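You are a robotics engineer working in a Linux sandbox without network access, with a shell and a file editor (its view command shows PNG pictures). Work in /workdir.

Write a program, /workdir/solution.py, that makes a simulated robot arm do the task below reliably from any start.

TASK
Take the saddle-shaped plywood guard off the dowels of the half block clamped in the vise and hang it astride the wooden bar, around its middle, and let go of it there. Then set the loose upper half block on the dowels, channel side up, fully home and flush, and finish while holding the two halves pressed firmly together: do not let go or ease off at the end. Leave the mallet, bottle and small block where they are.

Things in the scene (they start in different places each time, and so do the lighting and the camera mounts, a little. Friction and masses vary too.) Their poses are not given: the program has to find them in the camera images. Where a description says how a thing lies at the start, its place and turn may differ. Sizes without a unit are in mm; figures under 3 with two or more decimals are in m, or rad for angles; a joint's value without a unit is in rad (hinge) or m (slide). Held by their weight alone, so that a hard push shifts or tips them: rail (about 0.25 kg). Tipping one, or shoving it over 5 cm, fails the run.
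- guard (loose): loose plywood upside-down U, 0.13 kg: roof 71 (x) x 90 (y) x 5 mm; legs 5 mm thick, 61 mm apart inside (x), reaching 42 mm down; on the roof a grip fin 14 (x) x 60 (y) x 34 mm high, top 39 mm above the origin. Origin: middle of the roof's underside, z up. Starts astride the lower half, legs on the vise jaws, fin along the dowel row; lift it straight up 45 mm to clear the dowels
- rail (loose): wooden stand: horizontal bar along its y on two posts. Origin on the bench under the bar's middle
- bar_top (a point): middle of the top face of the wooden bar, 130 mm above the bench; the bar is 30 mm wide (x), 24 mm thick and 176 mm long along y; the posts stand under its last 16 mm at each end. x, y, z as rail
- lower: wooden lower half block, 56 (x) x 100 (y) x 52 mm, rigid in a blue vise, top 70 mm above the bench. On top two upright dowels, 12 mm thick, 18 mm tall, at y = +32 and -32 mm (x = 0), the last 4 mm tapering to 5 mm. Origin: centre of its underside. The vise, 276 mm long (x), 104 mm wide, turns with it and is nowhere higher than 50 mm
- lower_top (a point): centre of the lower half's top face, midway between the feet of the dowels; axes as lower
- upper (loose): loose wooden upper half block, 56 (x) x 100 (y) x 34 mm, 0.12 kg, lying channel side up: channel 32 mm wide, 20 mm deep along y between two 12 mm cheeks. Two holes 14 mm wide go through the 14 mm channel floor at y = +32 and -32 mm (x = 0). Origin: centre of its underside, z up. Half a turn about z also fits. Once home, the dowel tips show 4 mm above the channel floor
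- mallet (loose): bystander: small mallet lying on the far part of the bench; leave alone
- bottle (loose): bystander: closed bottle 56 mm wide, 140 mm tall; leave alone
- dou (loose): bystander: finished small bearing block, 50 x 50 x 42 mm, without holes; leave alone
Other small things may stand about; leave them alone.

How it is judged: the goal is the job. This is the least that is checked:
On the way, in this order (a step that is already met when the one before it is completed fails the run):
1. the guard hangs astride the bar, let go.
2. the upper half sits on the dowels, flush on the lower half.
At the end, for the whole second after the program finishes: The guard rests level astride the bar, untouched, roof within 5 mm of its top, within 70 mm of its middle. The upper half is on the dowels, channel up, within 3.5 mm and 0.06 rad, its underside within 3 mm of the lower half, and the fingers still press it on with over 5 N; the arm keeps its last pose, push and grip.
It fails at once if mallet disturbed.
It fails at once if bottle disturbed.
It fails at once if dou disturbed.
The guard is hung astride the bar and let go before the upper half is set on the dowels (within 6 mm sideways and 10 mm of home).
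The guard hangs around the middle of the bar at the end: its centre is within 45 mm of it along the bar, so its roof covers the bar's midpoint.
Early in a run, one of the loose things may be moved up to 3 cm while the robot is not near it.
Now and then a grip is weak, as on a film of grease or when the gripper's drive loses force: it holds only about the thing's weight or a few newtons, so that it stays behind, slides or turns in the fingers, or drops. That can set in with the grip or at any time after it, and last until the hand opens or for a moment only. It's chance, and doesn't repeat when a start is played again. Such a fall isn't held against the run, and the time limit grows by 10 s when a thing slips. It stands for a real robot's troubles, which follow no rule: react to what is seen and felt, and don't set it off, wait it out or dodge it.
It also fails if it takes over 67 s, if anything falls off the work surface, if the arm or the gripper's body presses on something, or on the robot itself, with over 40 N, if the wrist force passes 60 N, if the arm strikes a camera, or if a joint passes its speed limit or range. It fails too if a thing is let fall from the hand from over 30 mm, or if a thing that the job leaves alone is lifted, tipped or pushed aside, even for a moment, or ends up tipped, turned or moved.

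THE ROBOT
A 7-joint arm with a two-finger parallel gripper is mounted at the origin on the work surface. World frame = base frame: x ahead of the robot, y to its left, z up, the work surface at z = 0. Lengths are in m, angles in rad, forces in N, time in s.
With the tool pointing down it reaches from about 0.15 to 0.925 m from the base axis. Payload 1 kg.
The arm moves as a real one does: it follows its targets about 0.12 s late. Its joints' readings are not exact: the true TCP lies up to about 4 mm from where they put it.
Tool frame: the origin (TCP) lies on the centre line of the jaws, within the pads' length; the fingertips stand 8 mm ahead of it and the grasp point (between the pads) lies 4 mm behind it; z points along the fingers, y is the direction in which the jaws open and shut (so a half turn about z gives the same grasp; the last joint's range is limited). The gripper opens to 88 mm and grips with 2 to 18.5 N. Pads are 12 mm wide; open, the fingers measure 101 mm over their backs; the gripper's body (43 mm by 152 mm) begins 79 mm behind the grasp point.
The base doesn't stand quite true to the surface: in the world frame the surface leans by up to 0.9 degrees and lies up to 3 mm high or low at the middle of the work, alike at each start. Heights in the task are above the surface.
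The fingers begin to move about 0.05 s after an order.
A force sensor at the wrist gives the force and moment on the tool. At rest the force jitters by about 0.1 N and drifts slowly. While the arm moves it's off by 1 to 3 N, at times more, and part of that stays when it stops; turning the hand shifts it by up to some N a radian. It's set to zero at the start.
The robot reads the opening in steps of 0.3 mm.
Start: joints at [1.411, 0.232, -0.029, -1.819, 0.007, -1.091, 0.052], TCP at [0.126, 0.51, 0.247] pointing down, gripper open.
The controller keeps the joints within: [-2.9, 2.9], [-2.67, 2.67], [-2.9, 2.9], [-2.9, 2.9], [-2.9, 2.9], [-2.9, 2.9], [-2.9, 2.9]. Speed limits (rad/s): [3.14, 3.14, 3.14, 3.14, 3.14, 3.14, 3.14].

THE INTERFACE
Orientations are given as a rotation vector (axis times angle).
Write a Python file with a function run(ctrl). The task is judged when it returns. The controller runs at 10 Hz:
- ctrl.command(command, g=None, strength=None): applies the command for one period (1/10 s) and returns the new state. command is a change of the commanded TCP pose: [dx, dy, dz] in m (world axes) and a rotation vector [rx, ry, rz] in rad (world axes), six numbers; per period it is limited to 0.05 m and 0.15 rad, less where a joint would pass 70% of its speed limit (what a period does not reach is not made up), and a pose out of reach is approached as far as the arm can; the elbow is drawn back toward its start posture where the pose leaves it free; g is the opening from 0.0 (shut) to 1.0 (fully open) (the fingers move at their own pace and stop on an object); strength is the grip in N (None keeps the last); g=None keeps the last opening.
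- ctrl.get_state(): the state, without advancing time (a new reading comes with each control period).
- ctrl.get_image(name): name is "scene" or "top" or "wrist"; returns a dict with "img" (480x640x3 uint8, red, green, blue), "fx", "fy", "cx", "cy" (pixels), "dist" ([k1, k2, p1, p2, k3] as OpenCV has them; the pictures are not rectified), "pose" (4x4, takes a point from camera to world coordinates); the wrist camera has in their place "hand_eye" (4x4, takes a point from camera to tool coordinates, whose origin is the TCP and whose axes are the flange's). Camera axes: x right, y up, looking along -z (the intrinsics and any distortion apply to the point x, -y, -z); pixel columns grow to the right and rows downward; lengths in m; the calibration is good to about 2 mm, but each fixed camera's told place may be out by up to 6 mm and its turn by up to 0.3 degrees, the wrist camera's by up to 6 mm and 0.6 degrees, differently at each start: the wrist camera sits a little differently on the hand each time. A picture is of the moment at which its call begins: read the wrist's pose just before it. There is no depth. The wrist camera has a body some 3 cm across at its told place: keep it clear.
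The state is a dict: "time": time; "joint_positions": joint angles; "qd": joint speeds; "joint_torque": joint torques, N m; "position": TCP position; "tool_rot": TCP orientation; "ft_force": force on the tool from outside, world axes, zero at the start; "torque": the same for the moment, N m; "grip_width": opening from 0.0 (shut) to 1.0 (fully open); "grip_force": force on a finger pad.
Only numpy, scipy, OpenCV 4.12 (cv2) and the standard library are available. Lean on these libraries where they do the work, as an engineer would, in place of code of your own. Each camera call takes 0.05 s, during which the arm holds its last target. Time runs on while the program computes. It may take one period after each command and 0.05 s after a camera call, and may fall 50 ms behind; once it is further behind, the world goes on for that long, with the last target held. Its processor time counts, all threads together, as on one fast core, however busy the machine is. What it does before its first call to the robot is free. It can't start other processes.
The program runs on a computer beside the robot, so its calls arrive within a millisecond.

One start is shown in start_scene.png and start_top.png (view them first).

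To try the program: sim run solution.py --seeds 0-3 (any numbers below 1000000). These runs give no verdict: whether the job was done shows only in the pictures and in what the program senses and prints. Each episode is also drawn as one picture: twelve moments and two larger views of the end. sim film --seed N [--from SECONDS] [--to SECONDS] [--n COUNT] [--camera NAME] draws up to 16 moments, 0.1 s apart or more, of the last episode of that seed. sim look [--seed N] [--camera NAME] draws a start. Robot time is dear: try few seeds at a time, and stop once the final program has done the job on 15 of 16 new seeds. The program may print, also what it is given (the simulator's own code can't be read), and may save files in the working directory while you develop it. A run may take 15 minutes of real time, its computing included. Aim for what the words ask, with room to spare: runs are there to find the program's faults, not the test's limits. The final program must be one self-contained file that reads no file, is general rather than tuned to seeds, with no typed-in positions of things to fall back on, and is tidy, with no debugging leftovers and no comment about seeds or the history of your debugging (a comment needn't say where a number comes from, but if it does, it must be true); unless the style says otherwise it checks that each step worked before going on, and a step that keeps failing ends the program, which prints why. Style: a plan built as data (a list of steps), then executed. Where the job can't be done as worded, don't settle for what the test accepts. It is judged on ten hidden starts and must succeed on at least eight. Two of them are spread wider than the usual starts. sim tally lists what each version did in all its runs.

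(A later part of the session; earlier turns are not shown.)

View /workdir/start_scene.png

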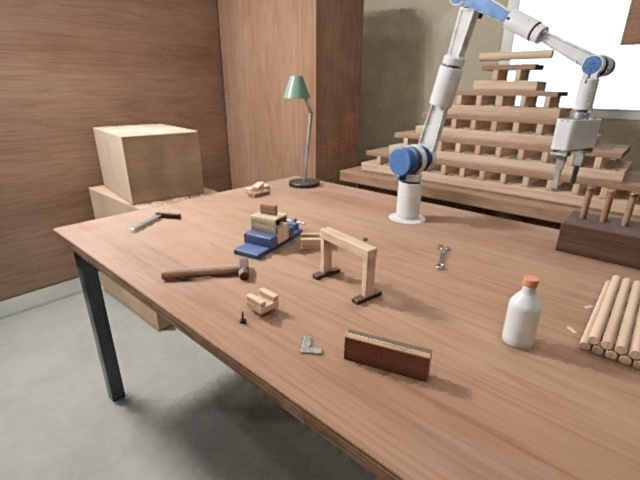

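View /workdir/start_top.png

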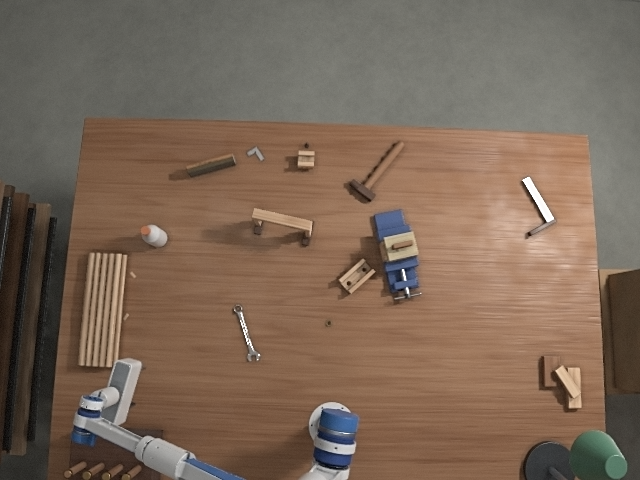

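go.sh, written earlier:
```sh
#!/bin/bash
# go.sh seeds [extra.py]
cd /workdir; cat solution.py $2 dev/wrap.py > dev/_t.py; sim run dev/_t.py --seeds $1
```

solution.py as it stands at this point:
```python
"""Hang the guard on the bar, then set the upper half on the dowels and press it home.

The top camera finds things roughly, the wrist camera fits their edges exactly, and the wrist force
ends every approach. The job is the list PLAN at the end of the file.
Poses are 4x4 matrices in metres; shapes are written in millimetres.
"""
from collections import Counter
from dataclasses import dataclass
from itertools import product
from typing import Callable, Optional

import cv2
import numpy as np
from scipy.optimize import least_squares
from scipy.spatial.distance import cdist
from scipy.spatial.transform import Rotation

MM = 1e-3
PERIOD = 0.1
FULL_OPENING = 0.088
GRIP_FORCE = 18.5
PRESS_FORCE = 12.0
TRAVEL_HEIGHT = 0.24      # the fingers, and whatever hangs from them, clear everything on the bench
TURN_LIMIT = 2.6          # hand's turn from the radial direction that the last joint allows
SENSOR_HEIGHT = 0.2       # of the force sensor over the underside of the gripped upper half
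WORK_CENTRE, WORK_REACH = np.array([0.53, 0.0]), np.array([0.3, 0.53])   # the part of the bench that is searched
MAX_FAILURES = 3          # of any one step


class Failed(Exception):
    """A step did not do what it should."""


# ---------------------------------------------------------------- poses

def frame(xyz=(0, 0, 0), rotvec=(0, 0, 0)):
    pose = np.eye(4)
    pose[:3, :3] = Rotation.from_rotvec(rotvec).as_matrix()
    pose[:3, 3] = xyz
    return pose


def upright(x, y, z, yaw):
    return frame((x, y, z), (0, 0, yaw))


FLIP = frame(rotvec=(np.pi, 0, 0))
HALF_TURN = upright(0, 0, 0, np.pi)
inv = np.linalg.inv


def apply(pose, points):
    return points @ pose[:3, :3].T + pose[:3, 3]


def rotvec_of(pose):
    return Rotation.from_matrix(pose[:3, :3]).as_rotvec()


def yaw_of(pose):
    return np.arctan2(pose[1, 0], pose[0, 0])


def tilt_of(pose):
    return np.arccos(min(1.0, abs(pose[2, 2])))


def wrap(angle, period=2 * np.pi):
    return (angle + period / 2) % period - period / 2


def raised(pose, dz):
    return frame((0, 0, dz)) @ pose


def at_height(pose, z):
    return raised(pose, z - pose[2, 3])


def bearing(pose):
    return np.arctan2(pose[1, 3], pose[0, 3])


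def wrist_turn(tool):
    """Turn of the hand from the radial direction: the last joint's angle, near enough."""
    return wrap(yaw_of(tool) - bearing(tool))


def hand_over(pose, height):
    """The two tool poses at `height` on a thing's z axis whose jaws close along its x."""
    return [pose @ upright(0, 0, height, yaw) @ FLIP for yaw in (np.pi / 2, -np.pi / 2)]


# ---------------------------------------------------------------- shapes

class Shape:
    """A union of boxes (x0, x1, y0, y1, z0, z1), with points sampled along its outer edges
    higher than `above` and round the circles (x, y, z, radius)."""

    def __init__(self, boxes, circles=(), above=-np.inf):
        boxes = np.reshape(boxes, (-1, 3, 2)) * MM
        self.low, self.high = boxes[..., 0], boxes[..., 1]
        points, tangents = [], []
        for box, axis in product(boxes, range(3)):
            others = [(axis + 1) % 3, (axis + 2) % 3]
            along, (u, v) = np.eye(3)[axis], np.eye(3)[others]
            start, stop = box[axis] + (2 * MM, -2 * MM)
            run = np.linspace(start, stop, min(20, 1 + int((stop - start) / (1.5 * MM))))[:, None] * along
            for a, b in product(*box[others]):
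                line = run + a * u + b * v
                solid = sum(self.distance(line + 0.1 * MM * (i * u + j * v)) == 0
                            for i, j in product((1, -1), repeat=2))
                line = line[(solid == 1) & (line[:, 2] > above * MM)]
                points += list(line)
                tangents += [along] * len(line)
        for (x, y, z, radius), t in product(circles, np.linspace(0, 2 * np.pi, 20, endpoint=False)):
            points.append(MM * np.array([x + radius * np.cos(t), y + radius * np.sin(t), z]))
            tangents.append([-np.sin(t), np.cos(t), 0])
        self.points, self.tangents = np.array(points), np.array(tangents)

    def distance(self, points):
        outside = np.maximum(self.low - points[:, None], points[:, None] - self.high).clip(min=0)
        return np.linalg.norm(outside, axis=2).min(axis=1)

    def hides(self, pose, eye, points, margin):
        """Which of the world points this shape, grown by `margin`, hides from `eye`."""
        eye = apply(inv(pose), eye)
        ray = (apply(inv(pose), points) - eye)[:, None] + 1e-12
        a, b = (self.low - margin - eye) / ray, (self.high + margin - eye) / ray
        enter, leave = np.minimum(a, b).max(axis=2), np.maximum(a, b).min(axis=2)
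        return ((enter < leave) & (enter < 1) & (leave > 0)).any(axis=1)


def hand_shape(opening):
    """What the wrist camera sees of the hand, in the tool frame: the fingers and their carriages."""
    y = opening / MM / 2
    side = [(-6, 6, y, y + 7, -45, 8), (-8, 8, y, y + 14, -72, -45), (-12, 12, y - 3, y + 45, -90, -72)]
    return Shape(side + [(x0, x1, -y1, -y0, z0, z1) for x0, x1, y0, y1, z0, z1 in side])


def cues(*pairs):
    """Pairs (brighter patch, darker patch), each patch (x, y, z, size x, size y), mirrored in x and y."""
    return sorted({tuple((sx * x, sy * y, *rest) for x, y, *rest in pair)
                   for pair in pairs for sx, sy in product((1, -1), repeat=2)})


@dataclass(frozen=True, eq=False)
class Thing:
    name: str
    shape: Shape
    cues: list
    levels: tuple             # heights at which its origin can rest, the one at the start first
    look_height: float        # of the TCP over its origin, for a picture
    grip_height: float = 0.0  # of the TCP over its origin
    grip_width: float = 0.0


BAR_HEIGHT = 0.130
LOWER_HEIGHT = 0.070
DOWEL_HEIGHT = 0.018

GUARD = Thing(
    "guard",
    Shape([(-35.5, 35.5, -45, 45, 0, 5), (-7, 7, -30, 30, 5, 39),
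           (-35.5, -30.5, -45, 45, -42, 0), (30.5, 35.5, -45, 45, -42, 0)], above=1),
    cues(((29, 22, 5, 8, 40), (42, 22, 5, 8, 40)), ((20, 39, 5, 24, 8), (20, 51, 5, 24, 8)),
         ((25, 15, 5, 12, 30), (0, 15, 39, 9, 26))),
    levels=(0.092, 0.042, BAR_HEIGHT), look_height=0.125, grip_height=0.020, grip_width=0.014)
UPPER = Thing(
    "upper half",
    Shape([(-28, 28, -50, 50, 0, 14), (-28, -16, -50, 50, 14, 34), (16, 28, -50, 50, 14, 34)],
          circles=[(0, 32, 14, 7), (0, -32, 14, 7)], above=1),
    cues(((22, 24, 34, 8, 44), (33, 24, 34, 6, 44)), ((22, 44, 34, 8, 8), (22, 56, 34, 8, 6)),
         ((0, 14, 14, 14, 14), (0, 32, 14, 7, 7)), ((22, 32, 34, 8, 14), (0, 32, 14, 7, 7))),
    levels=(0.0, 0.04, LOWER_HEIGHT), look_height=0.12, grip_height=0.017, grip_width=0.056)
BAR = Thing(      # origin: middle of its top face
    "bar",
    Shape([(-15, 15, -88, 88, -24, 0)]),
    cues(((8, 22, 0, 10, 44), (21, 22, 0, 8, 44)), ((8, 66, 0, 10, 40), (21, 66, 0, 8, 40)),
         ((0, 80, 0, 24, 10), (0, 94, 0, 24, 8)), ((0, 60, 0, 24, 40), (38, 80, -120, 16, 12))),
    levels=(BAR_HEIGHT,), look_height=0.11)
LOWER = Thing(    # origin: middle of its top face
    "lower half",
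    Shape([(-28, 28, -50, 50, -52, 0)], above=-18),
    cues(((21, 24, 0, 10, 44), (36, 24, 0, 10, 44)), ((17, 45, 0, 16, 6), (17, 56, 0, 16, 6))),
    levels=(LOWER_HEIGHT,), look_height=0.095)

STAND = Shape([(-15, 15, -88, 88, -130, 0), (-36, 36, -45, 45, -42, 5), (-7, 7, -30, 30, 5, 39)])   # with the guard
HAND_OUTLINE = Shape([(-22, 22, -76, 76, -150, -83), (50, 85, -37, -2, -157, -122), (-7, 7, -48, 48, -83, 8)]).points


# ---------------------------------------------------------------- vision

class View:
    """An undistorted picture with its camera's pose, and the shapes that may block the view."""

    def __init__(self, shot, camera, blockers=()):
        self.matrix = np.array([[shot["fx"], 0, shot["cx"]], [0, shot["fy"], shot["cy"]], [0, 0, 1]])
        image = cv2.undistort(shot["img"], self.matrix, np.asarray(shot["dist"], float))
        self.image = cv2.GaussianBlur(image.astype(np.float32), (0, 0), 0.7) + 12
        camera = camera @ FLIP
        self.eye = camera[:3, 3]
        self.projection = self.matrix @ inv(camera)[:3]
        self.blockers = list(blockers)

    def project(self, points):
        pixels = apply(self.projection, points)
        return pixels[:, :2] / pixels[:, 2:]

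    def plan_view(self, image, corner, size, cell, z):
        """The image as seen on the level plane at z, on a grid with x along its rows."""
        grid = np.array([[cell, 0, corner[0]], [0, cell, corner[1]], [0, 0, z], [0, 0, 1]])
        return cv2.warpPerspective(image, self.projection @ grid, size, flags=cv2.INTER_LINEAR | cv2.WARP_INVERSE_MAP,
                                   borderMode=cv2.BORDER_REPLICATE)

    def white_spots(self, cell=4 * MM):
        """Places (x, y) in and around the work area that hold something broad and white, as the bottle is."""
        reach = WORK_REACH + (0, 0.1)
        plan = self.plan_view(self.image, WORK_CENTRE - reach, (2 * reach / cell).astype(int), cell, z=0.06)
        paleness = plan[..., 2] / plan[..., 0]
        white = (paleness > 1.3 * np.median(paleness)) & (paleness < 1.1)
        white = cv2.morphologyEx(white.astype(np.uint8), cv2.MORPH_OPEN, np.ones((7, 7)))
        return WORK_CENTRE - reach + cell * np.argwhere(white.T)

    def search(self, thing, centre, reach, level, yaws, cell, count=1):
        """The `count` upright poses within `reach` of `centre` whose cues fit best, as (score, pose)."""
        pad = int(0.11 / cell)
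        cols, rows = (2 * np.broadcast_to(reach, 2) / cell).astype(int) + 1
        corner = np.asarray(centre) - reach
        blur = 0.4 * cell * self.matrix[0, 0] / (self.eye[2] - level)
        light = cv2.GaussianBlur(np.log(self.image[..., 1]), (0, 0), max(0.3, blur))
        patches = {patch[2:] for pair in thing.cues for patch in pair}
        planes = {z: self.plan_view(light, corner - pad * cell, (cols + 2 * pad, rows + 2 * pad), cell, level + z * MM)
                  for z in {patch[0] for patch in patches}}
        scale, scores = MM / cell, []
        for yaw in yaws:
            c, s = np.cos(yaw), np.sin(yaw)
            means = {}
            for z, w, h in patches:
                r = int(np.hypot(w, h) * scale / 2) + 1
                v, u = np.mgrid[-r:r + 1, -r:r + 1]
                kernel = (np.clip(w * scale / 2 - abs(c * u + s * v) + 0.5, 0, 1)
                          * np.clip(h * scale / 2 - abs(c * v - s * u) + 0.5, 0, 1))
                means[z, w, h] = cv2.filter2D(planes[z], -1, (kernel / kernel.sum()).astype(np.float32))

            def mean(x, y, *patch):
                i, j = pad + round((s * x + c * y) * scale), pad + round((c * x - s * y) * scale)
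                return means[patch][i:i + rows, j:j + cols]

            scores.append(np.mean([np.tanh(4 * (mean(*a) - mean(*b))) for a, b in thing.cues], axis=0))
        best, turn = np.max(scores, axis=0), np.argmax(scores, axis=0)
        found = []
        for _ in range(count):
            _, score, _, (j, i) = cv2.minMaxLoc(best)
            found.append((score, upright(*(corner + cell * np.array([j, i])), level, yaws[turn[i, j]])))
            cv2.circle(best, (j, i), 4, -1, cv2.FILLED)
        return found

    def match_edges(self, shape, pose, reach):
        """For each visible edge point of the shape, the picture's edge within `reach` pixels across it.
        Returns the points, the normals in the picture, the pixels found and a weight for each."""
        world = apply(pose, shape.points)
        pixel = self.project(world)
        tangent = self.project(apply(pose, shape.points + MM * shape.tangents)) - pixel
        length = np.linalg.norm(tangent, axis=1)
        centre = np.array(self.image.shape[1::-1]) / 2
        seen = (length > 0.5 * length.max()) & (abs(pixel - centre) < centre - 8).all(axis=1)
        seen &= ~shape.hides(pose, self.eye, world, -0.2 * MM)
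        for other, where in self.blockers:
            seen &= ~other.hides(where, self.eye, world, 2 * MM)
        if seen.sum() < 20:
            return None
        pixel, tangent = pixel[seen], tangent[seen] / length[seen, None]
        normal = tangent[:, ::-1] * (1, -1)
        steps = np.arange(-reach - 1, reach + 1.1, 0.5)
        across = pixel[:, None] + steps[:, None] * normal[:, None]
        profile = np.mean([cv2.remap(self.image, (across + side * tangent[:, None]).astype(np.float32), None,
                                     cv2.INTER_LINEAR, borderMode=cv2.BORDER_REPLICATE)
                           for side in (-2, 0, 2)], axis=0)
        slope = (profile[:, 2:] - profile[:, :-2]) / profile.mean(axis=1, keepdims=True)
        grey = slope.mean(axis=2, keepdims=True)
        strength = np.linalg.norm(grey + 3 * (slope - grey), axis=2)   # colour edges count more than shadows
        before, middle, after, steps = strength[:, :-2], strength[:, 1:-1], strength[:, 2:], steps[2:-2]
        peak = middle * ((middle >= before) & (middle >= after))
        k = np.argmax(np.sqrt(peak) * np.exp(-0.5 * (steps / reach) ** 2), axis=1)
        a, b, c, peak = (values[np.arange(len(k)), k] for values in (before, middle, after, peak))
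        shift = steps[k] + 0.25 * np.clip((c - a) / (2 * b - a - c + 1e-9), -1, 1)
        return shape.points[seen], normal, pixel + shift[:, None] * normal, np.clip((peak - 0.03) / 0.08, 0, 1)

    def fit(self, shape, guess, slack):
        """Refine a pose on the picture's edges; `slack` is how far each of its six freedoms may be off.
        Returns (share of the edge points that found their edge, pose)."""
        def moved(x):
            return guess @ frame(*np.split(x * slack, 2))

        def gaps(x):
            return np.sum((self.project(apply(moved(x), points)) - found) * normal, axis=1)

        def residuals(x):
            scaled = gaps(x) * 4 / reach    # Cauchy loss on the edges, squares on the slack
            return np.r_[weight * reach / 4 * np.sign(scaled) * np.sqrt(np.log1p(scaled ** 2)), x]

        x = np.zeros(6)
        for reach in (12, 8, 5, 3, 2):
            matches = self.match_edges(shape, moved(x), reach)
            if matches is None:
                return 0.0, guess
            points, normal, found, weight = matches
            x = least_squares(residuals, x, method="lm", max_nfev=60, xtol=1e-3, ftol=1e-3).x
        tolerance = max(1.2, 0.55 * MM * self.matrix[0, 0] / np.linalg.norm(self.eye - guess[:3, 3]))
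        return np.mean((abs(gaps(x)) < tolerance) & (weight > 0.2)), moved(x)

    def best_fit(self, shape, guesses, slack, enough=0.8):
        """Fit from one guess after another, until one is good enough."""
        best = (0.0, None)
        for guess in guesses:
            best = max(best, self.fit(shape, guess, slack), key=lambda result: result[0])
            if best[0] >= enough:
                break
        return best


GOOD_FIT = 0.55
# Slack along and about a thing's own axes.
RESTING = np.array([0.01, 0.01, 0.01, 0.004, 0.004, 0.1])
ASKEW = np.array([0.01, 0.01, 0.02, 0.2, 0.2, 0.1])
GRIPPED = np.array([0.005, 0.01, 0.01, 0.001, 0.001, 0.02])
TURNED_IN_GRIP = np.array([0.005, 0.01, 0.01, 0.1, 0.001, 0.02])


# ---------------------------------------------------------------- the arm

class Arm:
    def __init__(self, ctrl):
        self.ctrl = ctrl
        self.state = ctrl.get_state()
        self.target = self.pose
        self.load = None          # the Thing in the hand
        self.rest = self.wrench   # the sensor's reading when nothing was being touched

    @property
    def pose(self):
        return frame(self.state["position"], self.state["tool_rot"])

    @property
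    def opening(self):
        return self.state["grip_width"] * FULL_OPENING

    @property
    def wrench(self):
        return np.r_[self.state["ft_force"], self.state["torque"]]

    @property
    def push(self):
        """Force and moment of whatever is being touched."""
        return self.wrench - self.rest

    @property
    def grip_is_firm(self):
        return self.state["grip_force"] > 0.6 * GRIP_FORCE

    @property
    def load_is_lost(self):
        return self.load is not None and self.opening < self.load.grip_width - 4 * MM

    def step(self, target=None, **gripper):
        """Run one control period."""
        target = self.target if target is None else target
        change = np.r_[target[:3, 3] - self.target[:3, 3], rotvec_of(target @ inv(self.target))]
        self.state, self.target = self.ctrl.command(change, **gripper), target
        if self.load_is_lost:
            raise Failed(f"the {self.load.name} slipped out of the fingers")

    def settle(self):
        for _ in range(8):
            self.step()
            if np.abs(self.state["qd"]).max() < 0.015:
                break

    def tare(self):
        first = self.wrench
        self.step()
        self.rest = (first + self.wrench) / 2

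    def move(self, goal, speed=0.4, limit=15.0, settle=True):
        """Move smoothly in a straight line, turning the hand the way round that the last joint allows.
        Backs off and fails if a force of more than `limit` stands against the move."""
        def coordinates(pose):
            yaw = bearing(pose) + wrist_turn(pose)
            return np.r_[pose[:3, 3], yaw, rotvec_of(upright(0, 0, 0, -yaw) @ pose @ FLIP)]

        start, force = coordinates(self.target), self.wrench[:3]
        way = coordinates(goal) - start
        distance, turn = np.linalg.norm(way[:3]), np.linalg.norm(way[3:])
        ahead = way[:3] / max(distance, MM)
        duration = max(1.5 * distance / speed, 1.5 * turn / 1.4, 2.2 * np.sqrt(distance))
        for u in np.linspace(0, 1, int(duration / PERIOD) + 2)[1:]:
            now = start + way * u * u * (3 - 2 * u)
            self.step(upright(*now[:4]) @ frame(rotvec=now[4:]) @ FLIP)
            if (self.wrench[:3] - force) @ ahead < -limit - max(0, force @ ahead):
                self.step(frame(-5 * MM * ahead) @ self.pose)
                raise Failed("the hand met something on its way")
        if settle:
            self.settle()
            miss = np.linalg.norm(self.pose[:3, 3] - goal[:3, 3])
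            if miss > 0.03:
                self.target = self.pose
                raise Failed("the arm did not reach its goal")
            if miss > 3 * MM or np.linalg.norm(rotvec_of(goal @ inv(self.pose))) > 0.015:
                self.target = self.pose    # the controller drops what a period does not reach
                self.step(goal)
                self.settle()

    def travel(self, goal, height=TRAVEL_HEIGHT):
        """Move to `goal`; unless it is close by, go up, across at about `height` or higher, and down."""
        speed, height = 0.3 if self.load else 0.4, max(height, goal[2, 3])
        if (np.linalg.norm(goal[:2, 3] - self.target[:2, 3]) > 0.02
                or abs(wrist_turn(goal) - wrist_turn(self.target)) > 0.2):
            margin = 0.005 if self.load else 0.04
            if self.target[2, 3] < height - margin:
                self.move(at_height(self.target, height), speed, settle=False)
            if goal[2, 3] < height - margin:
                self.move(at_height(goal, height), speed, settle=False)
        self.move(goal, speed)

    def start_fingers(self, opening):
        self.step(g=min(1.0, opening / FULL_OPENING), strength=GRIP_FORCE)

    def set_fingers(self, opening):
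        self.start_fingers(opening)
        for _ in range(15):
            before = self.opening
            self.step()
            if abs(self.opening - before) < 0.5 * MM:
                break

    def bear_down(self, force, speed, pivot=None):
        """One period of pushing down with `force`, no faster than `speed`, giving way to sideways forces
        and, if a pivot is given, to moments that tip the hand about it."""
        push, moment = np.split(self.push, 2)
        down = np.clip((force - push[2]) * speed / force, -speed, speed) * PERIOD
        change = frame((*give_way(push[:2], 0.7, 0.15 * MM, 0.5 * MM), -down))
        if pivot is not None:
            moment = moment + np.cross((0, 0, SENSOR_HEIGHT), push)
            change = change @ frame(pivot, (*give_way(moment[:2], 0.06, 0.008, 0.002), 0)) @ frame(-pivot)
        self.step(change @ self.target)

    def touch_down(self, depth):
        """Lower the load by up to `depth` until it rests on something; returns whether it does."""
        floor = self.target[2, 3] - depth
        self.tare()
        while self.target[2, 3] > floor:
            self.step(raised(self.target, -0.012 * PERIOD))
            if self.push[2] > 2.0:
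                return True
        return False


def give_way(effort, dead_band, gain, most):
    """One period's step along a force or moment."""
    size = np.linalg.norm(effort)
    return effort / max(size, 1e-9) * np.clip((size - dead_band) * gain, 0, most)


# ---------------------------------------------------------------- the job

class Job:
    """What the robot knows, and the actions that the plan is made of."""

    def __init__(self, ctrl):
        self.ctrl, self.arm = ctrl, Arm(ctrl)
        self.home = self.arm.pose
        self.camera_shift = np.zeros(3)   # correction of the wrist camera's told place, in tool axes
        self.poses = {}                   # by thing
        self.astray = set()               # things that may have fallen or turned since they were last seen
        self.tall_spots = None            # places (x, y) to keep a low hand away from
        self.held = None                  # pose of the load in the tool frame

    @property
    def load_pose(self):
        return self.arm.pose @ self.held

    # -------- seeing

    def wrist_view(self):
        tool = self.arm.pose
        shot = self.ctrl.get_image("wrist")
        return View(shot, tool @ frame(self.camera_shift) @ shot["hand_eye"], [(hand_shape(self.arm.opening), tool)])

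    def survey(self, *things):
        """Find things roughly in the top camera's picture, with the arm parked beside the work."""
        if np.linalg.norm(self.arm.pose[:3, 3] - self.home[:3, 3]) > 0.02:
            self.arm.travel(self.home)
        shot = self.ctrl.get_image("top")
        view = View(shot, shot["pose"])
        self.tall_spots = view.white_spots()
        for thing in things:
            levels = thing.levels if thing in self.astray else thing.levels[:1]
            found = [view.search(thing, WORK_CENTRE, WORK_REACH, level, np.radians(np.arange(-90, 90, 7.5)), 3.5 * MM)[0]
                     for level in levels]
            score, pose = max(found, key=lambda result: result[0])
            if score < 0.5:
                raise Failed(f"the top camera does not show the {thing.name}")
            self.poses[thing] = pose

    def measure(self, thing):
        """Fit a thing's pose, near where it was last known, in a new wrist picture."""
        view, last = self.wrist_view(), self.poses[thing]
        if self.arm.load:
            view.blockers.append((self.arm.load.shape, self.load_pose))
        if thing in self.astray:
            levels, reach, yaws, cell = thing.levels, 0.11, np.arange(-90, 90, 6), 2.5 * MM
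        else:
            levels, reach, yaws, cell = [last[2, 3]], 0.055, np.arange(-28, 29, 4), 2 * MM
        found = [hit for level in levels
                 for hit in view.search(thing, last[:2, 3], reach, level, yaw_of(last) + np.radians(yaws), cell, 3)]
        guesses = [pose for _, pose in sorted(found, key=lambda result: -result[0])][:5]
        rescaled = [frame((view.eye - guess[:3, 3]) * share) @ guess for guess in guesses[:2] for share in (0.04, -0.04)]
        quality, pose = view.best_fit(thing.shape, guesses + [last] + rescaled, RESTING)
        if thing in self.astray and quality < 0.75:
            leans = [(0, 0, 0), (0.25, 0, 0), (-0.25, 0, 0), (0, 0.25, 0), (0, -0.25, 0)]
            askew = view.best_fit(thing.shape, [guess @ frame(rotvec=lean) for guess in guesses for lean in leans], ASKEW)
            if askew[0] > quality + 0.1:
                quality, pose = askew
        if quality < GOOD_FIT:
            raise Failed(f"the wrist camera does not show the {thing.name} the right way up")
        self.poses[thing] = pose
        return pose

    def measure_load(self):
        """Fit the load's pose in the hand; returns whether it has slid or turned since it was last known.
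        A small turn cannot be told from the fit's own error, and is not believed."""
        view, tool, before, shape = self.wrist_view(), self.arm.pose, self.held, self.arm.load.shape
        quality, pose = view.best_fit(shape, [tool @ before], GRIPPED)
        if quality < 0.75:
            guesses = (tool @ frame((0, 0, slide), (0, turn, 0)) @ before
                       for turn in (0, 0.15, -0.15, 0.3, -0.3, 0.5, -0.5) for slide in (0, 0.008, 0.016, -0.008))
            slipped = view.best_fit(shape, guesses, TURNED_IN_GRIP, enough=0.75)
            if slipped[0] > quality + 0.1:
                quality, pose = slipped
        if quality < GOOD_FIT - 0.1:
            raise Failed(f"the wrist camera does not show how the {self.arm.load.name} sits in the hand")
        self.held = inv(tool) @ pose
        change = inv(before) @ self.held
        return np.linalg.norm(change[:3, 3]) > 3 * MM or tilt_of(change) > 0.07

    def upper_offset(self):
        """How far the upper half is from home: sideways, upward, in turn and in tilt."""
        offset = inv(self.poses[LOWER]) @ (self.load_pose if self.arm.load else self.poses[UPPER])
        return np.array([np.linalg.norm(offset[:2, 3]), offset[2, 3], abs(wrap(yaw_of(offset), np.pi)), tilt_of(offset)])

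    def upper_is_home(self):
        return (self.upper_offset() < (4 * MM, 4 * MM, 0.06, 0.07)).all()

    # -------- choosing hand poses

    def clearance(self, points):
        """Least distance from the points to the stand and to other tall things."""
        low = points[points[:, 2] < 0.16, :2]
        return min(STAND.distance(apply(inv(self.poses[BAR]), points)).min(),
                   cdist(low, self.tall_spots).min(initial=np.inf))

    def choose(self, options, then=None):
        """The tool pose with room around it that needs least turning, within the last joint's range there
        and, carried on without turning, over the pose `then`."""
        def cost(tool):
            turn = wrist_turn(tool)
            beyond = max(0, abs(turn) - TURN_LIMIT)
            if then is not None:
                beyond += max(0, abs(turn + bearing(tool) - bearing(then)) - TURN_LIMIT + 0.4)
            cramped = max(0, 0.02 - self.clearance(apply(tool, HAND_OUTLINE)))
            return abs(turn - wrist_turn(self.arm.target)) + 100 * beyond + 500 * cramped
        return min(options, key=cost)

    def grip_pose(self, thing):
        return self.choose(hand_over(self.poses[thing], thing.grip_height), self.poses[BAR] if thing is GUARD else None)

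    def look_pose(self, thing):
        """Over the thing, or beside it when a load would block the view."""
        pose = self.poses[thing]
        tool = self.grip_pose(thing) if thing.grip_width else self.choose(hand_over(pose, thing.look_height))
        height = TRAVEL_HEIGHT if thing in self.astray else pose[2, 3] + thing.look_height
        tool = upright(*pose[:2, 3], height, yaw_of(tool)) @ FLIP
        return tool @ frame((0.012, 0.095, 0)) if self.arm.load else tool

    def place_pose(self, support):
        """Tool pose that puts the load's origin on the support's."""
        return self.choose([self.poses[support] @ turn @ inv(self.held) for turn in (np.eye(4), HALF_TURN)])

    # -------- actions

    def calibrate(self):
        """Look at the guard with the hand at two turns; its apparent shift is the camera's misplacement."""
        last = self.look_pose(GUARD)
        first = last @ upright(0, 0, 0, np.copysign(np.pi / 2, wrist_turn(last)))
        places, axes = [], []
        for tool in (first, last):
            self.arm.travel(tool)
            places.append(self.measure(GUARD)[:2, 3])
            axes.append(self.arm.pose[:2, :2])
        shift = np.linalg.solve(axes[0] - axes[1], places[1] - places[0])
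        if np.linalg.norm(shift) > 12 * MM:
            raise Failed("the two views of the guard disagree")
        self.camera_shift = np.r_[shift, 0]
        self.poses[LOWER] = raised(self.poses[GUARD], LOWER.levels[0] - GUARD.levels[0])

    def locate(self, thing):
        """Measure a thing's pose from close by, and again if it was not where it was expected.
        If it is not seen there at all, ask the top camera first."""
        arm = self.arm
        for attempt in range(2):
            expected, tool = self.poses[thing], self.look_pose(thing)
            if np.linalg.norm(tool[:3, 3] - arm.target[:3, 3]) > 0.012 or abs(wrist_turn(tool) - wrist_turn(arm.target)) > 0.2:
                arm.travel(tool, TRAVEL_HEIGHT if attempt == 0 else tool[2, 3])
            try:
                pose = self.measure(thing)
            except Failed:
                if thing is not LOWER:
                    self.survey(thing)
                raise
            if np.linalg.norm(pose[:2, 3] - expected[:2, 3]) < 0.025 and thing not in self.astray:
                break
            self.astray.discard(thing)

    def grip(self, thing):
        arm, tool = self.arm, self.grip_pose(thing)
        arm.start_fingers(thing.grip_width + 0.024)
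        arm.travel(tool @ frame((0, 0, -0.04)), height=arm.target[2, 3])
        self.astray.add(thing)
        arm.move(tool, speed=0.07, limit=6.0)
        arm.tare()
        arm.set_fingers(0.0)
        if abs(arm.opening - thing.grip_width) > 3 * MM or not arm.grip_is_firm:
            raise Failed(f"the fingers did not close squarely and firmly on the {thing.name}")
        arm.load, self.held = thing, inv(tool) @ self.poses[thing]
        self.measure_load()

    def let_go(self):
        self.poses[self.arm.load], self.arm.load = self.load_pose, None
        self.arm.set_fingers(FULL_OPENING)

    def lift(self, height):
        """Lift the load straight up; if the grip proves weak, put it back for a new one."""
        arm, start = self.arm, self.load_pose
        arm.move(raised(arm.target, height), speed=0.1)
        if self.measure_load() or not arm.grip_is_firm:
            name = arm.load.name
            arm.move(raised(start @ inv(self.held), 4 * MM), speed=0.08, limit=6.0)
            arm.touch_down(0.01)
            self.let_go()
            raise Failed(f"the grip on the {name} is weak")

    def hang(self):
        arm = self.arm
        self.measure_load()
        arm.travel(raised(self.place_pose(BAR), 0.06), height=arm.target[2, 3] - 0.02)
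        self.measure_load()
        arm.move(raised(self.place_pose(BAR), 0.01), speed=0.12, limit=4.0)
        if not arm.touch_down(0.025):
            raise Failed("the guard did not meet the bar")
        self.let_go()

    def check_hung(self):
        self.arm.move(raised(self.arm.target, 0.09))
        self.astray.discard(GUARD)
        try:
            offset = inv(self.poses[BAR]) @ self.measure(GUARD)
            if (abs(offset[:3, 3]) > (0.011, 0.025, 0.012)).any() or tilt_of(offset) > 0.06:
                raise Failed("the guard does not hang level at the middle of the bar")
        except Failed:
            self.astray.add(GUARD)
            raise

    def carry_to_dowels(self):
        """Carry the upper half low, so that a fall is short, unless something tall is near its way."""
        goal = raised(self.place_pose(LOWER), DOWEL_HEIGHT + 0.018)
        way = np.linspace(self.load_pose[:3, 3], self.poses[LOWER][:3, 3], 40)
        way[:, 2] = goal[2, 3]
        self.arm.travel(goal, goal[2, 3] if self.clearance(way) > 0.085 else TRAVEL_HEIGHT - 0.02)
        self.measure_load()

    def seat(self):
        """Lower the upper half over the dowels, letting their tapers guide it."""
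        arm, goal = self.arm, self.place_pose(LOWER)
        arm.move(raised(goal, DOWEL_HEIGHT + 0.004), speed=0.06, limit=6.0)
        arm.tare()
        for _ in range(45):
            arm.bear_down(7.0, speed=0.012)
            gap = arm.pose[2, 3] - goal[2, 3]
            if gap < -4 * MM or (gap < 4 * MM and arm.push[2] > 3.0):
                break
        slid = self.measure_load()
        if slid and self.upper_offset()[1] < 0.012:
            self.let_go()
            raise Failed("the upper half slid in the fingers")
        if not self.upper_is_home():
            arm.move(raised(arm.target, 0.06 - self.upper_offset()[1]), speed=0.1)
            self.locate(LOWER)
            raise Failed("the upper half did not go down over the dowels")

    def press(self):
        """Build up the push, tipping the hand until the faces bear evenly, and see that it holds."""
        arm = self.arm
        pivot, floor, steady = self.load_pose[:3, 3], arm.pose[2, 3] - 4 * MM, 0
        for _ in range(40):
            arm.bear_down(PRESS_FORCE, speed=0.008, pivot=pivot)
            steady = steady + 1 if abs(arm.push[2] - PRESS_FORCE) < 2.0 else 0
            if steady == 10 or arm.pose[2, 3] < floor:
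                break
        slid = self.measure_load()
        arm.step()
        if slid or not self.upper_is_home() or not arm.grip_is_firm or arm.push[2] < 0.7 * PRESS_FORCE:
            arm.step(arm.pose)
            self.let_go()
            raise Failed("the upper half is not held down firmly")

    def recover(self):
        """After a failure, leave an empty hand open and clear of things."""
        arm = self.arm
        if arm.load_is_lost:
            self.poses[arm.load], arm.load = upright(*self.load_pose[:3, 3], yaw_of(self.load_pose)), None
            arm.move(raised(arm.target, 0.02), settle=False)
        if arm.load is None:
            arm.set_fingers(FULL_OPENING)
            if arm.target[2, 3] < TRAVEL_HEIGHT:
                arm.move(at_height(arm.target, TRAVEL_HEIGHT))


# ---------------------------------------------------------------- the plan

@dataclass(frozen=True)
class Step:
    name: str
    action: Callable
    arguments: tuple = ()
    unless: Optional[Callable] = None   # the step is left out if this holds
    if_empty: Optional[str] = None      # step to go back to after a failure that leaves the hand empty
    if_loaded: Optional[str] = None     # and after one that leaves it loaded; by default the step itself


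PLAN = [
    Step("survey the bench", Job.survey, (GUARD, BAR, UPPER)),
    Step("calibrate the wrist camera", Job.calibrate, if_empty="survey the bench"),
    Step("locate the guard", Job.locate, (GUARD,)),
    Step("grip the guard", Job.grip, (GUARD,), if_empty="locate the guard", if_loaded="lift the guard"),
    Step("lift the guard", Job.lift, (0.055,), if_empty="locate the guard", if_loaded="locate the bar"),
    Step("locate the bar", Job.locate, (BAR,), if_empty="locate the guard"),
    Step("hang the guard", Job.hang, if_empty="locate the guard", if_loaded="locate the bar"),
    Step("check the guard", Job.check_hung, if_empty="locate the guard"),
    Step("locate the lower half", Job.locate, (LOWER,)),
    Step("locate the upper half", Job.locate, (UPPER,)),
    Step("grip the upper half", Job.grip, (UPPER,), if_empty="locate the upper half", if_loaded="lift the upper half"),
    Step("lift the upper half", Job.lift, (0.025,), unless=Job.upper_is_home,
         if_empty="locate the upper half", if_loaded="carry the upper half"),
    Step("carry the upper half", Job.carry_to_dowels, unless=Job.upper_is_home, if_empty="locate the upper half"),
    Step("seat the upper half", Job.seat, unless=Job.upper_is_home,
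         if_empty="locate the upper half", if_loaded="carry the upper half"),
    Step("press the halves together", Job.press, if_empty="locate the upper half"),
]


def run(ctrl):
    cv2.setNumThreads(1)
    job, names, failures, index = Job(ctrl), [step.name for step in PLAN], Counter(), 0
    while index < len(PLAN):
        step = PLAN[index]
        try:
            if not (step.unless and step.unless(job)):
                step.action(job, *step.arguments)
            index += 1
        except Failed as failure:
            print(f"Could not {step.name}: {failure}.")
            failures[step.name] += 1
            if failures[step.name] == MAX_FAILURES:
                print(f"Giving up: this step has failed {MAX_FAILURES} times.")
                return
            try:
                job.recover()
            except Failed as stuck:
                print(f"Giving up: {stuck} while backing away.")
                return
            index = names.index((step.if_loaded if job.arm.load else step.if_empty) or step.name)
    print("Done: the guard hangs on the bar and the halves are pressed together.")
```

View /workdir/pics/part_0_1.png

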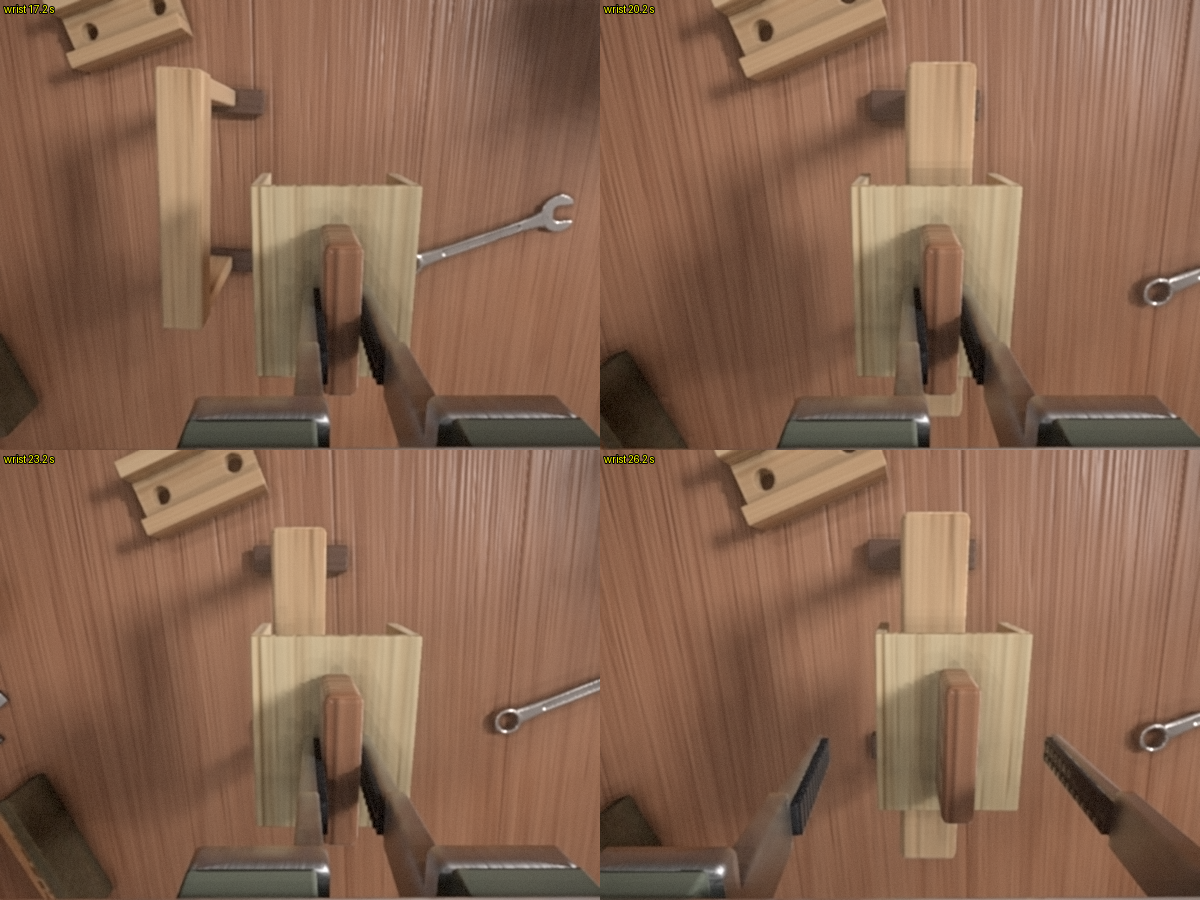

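```bash
cd /workdir; cat > dev/ed.py <<'E'
class Ed:
    def __init__(s): s.t=open('/workdir/solution.py').read()
    def __call__(s,a,b):
        assert s.t.count(a)==1,(s.t.count(a),a)
        s.t=s.t.replace(a,b)
    def save(s): open('/workdir/solution.py','w').write(s.t)
E
python3 - <<'E'
import sys; sys.path.insert(0,'dev')
from ed import Ed
rep=Ed()
rep('''with points sampled along its outer edges
    higher than `above` and round the circles (x, y, z, radius)."""

    def __init__(self, boxes, circles=(), above=-np.inf):''','''with points sampled along its outer edges
    between the two `heights` and round the circles (x, y, z, radius)."""

    def __init__(self, boxes, circles=(), heights=(-np.inf, np.inf)):''')
rep("(line[:, 2] > above * MM)]","(line[:, 2] > heights[0] * MM) & (line[:, 2] < heights[1] * MM)]")
rep("-42, 0)], above=1),","-42, 0)], heights=(1, 6)),")
rep("14, 7)], above=1),","14, 7)], heights=(1, 35)),")
rep("above=-18)","heights=(-18, 1))")
rep("(-12, 12, y - 3, y + 45, -90, -72)","(-9, 9, y - 1, y + 45, -90, -72)")
rep("""BAR = Thing(      # origin: middle of its top face
    "bar",
    Shape([(-15, 15, -88, 88, -24, 0)]),""","""BAR = Thing(      # origin: middle of its top face; drawn a little small, for its edges are rounded
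    "bar",
    Shape([(-14.5, 14.5, -87.5, 87.5, -23.5, -0.5)]),""")
rep("look_height=0.11)","look_height=0.11, slack=LEVEL_KNOWN)")
blk=rep.t[rep.t.index("GOOD_FIT = 0.55"):rep.t.index("# ---------------------------------------------------------------- the arm")]
rep("\n\n"+blk,"\n\n")
rep("""MAX_FAILURES = 3          # of any one step
""","""MAX_FAILURES = 3          # of any one step
GOOD_FIT = 0.55           # share of a shape's edges that the picture must confirm

# How far a fit may move a pose along and about the thing's own axes.
RESTING = (0.01, 0.01, 0.01, 0.004, 0.004, 0.1)
LEVEL_KNOWN = (0.01, 0.01, 0.0003, 0.001, 0.001, 0.1)
ASKEW = (0.01, 0.01, 0.02, 0.2, 0.2, 0.1)
GRIPPED = (0.005, 0.01, 0.01, 0.001, 0.001, 0.02)
TURNED_IN_GRIP = (0.005, 0.01, 0.01, 0.1, 0.001, 0.02)
""")
rep("    grip_width: float = 0.0\n","    grip_width: float = 0.0\n    slack: tuple = RESTING\n")
rep("guesses + [last] + rescaled, RESTING)","guesses + [last], thing.slack)")
rep("""        rescaled = [frame((view.eye - guess[:3, 3]) * share) @ guess for guess in guesses[:2] for share in (0.04, -0.04)]
""","")
rep("""        self.poses = {}                   # by thing
""","""        self.bench = 0.0                  # height of the bench as the wrist camera sees it
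        self.poses = {}                   # by thing
""")
rep("""            levels = thing.levels if thing in self.astray else thing.levels[:1]
""","""            levels = self.bench + np.array(thing.levels if thing in self.astray else thing.levels[:1])
""")
rep("levels, reach, yaws, cell = thing.levels, 0.11,","levels, reach, yaws, cell = self.bench + np.array(thing.levels), 0.11,")
rep("""        self.poses[LOWER] = raised(self.poses[GUARD], LOWER.levels[0] - GUARD.levels[0])
""","""        self.bench = self.poses[GUARD][2, 3] - GUARD.levels[0]
        self.poses[LOWER] = self.poses[GUARD]
        for thing in (LOWER, BAR, UPPER):
            self.poses[thing] = at_height(self.poses[thing], self.bench + thing.levels[0])
""")
rep("""            beyond = max(0, abs(turn) - TURN_LIMIT)
            if then is not None:
                beyond += max(0, abs(turn + bearing(tool) - bearing(then)) - TURN_LIMIT + 0.4)
""","""            beyond = max(0, abs(turn) - TURN_LIMIT)
            turns_later = then is not None and abs(turn + bearing(tool) - bearing(then)) > TURN_LIMIT - 0.3
""")
rep("+ 100 * beyond + 500 * cramped","+ 2.5 * turns_later + 100 * beyond + 500 * cramped")
rep("""within the last joint's range there
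        and, carried on without turning, over the pose `then`.""","""within the last joint's range there
        and, if it can be, over the pose `then` too.""")
rep('''    def upper_offset(self):''','''    def refine_bar(self, guard_pose):
        """Improve the bar's pose from straight above, where the guard leaves its ends in view."""
        view = self.wrist_view()
        view.blockers.append((GUARD.shape, guard_pose))
        guesses = [self.poses[BAR] @ frame((x, y, 0)) for y in (0, 0.008, -0.008) for x in (0, 0.006, -0.006)]
        quality, pose = view.best_fit(BAR.shape, guesses, BAR.slack)
        if quality < GOOD_FIT:
            raise Failed("the wrist camera does not show the bar under the guard")
        self.poses[BAR] = pose

    def upper_offset(self):''')
rep("""        arm.travel(raised(self.place_pose(BAR), 0.06), height=arm.target[2, 3] - 0.02)
        self.measure_load()
        arm.move(raised(self.place_pose(BAR), 0.01), speed=0.12, limit=4.0)
""","""        arm.travel(raised(self.place_pose(BAR), 0.075), height=arm.target[2, 3] - 0.02)
        self.measure_load()
        self.refine_bar(self.load_pose)
        arm.move(raised(self.place_pose(BAR), 0.009), speed=0.12, limit=4.0)
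""")
rep("""            offset = inv(self.poses[BAR]) @ self.measure(GUARD)
""","""            self.refine_bar(self.measure(GUARD))
            offset = inv(self.poses[BAR]) @ self.poses[GUARD]
""")
rep("""        slid = self.measure_load()
        arm.step()
""","""        slid = self.measure_load()
        for _ in range(3):
            arm.step()
""")
rep.save()
E
dev/go.sh 1,3
```

```text
seed 1: ran (47.06 s, 0.96 s of it while the program computed)
  peaks (forces smoothed over 0.04 s; joint_speed as a share of its limit): {'wrist_N': 15.52, 'joint_speed': 0.42}
  printed:
      0.0 survey the bench
      0.0 calibrate the wrist camera
          fit guard q=1.00 [ 535.8 -169.9   95.2] [14.3  0.1 -0. ]
          fit guard q=1.00 [ 544.2 -169.7   96.1] [14.3  0.   0.1]
      7.2 locate the guard
          fit guard q=1.00 [ 540.2 -173.9   96.4] [14.3  0.   0.1]
      8.3 grip the guard
          fit guard q=1.00 [ 539.8 -174.8   95.7] [14.4  0.   0.1]
          held [ 0.8  0.6 21.1] [0. 0.] w 14.0 gf 18.5 tcp [ 540.3 -173.9  116.8]
     12.1 lift the guard
          fit guard q=1.00 [ 539.7 -174.7  150.3] [14.4  0.   0.1]
          held [ 0.6  0.6 21.3] [0. 0.] w 14.0 gf 18.5 tcp [ 540.2 -173.9  171.6]
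     13.2 locate the bar
          fit bar q=0.88 [528.8 215.5 134.1] [-3.8 -0.   0. ]
          fit bar q=0.80 [529.  215.3 134.1] [-3.8 -0.  -0. ]
          held [ 0.6  0.6 21.3] [0. 0.] w 14.0 gf 18.5 tcp [432.9 209.6 244.5]
     18.1 hang the guard
          fit guard q=0.93 [432.1 208.4 222.5] [-3.9  0.   0. ]
          fit guard q=0.89 [528.6 215.6 209.1] [-3.7  0.   0. ]
          fit bar q=0.91 [528.8 216.  134.1] [-4. -0. -0.]
     22.2 check the guard
          fit guard q=0.97 [529.1 216.8 134.3] [-4.2  0.  -0.1]
          fit bar q=0.90 [528.3 216.2 134.1] [-3.2  0.  -0. ]
     23.2 locate the lower half
          fit lower half q=1.00 [ 538.5 -172.6   73.3] [14.9  0.   0.1]
     26.2 locate the upper half
          fit upper half q=0.96 [604.7  73.7   2.5] [-71.8   0.1  -0. ]
     30.4 grip the upper half
          fit upper half q=0.73 [605.5  73.6   3.4] [-72.2   0.1  -0. ]
          fit upper half q=0.81 [606.1  73.8   4.5] [-72.   -0.7  -0.3]
          held [ 1.1  0.4 16.3] [-0.  0.] w 55.9 gf 18.5 tcp [604.3  73.6  19.7]
     33.5 lift the upper half
          fit upper half q=0.74 [606.3  73.6  28.8] [-71.9   0.   -0.1]
          fit upper half q=0.75 [606.7  73.9  29.6] [-71.8  -0.8  -0.3]
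          held [ 1.2  0.6 16. ] [-0.  0.] w 55.9 gf 18.5 tcp [604.9  73.8  44.8]
     34.2 carry the upper half
          fit upper half q=0.80 [ 538.5 -172.9  109.8] [-165.2   -0.     0.1]
          held [ 1.5  0.7 15.9] [-0.  0.] w 55.9 gf 18.5 tcp [ 538.9 -171.3  125.6]
     37.5 seat the upper half
          fit upper half q=0.81 [ 538.6 -172.8   74.8] [-165.     0.     0.1]
          held [ 1.4  0.7 16. ] [-0.1  0. ] w 55.9 gf 18.5 tcp [ 538.9 -171.2   90.9]
     40.8 press the halves together
          fit upper half q=0.78 [ 539.2 -173.3   75.1] [-165.     0.6    0.5]
          held [ 1.6  0.7 15.5] [-0.1  0. ] w 55.9 gf 18.5 tcp [ 539.6 -171.5   90.5]
    Done: the guard hangs on the bar and the halves are pressed together.
    id 83059e shift [3.1 5.  0. ] minq {'guard': 0.89, 'bar': 0.8, 'lower half': 1.0, 'upper half': 0.73} maxq7 2.16
    end 44.8s hold 11.8..12.1 side [-0.8 -0.1] cop [4.9 2. ] offset [1.  1.8 0.1 0.7] hand tilt [0.7 0.4] guard on bar [0.7 0.6 0.1]
seed 3: ran (48.78 s, 3.42 s of it while the program computed)
  peaks (forces smoothed over 0.04 s; joint_speed as a share of its limit): {'wrist_N': 14.48, 'joint_speed': 0.46}
  printed:
      0.0 survey the bench
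      0.0 calibrate the wrist camera
          fit guard q=1.00 [ 524.3 -318.5   98.3] [ 1.9 -0.  -0. ]
          fit guard q=0.96 [ 525.6 -319.3   98.2] [ 1.9 -0.  -0.1]
      7.6 locate the guard
          fit guard q=0.96 [ 524.5 -319.5   98.2] [ 1.9 -0.  -0.1]
      7.6 grip the guard
          fit guard q=0.97 [ 523.8 -320.2   96.9] [ 1.9  0.  -0. ]
          held [ 0.6  0.8 21.8] [0. 0.] w 14.0 gf 18.5 tcp [ 524.5 -319.6  118.6]
     11.4 lift the guard
          fit guard q=0.88 [ 524.4 -320.5  152.1] [ 1.9 -0.1 -0. ]
          held [ 0.7  0.8 22. ] [0. 0.] w 14.0 gf 18.5 tcp [ 525.1 -319.8  174.1]
     13.2 locate the bar
          fit bar q=0.97 [581.6 181.9 136. ] [-12.3   0.    0. ]
          held [ 0.7  0.8 22. ] [0. 0.] w 14.0 gf 18.5 tcp [506.2 183.  246.6]
     17.2 hang the guard
          fit guard q=0.95 [505.5 182.4 224.4] [-15.   0.   0.]
          fit guard q=0.95 [581.5 181.9 210.9] [-12.3   0.    0.1]
          fit bar q=0.94 [581.5 182.8 136. ] [-11.9   0.    0. ]
     22.1 check the guard
          fit guard q=0.96 [582.1 183.6 134.4] [-11.8  -0.   -0.1]
          fit bar q=0.98 [582.2 182.7 135.7] [-12.2   0.    0. ]
     23.1 locate the lower half
          fit lower half q=0.71 [ 525.  -323.9   80.7] [ 2.5 -0.  -0. ]
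     26.5 locate the upper half
          fit upper half q=0.83 [473.5  49.2   5.2] [-36.3   0.   -0.1]
     30.2 grip the upper half
          fit upper half q=0.64 [471.5  47.2   8.5] [-36.2   0.1  -0.1]
          fit upper half q=0.76 [471.9  48.1   6.2] [-36.5  -1.3  -2. ]
          held [ 1.7  0.5 16.4] [2.4 0. ] w 55.9 gf 18.5 tcp [473.4  49.2  22.6]
     32.9 lift the upper half
          fit upper half q=0.68 [472.   48.   31.2] [-36.5  -1.3  -2. ]
          fit upper half q=0.72 [472.   48.   31.2] [-36.5  -1.3  -1.9]
          held [ 1.9  0.4 16.3] [ 2.4 -0. ] w 55.9 gf 18.5 tcp [473.4  49.2  47.6]
     33.6 carry the upper half
          fit upper half q=0.62 [ 525.  -324.2  118.1] [2.4 0.  0. ]
          fit upper half q=0.72 [ 524.5 -322.3  116.2] [ 2.6 -0.1  1.4]
          held [ 2.5  0.3 15.5] [ 2.4 -0. ] w 55.9 gf 18.5 tcp [ 525.2 -321.   133.5]
     37.2 seat the upper half
          fit upper half q=0.72 [ 524.2 -322.4   77.2] [ 2.5 -0.   0.1]
          fit upper half q=0.69 [ 524.  -322.1   76.4] [ 2.8 -0.1  1.8]
          held [ 0.9  0.7 16.9] [ 2.4 -0. ] w 55.9 gf 18.5 tcp [ 524.8 -320.7   94. ]
     40.7 press the halves together
          fit upper half q=0.71 [ 523.6 -321.1   74.4] [ 3.   0.2 -0.1]
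          fit upper half q=0.74 [ 523.6 -320.8   74.8] [ 2.8  0.3 -1.5]
          held [-0.3  0.8 17.6] [ 2.4 -0. ] w 55.9 gf 18.5 tcp [ 524.4 -320.6   92. ]
    Done: the guard hangs on the bar and the halves are pressed together.
    id 02ba64 shift [0.2 1.  0. ] minq {'guard': 0.88, 'bar': 0.94, 'lower half': 0.71, 'upper half': 0.62} maxq7 2.38
    end 46.5s hold 10.1..10.4 side [-0.1 -0.4] cop [22.6  2.7] offset [ 3.2 -6.3  0.5  0.3] hand tilt [0.1 2.2] guard on bar [-0.3  0.9 -1.3]
seed 1 drawn, picture: /workdir/pics/film_21_1.png
seed 3 drawn, picture: /workdir/pics/film_21_3.png
2 run
```

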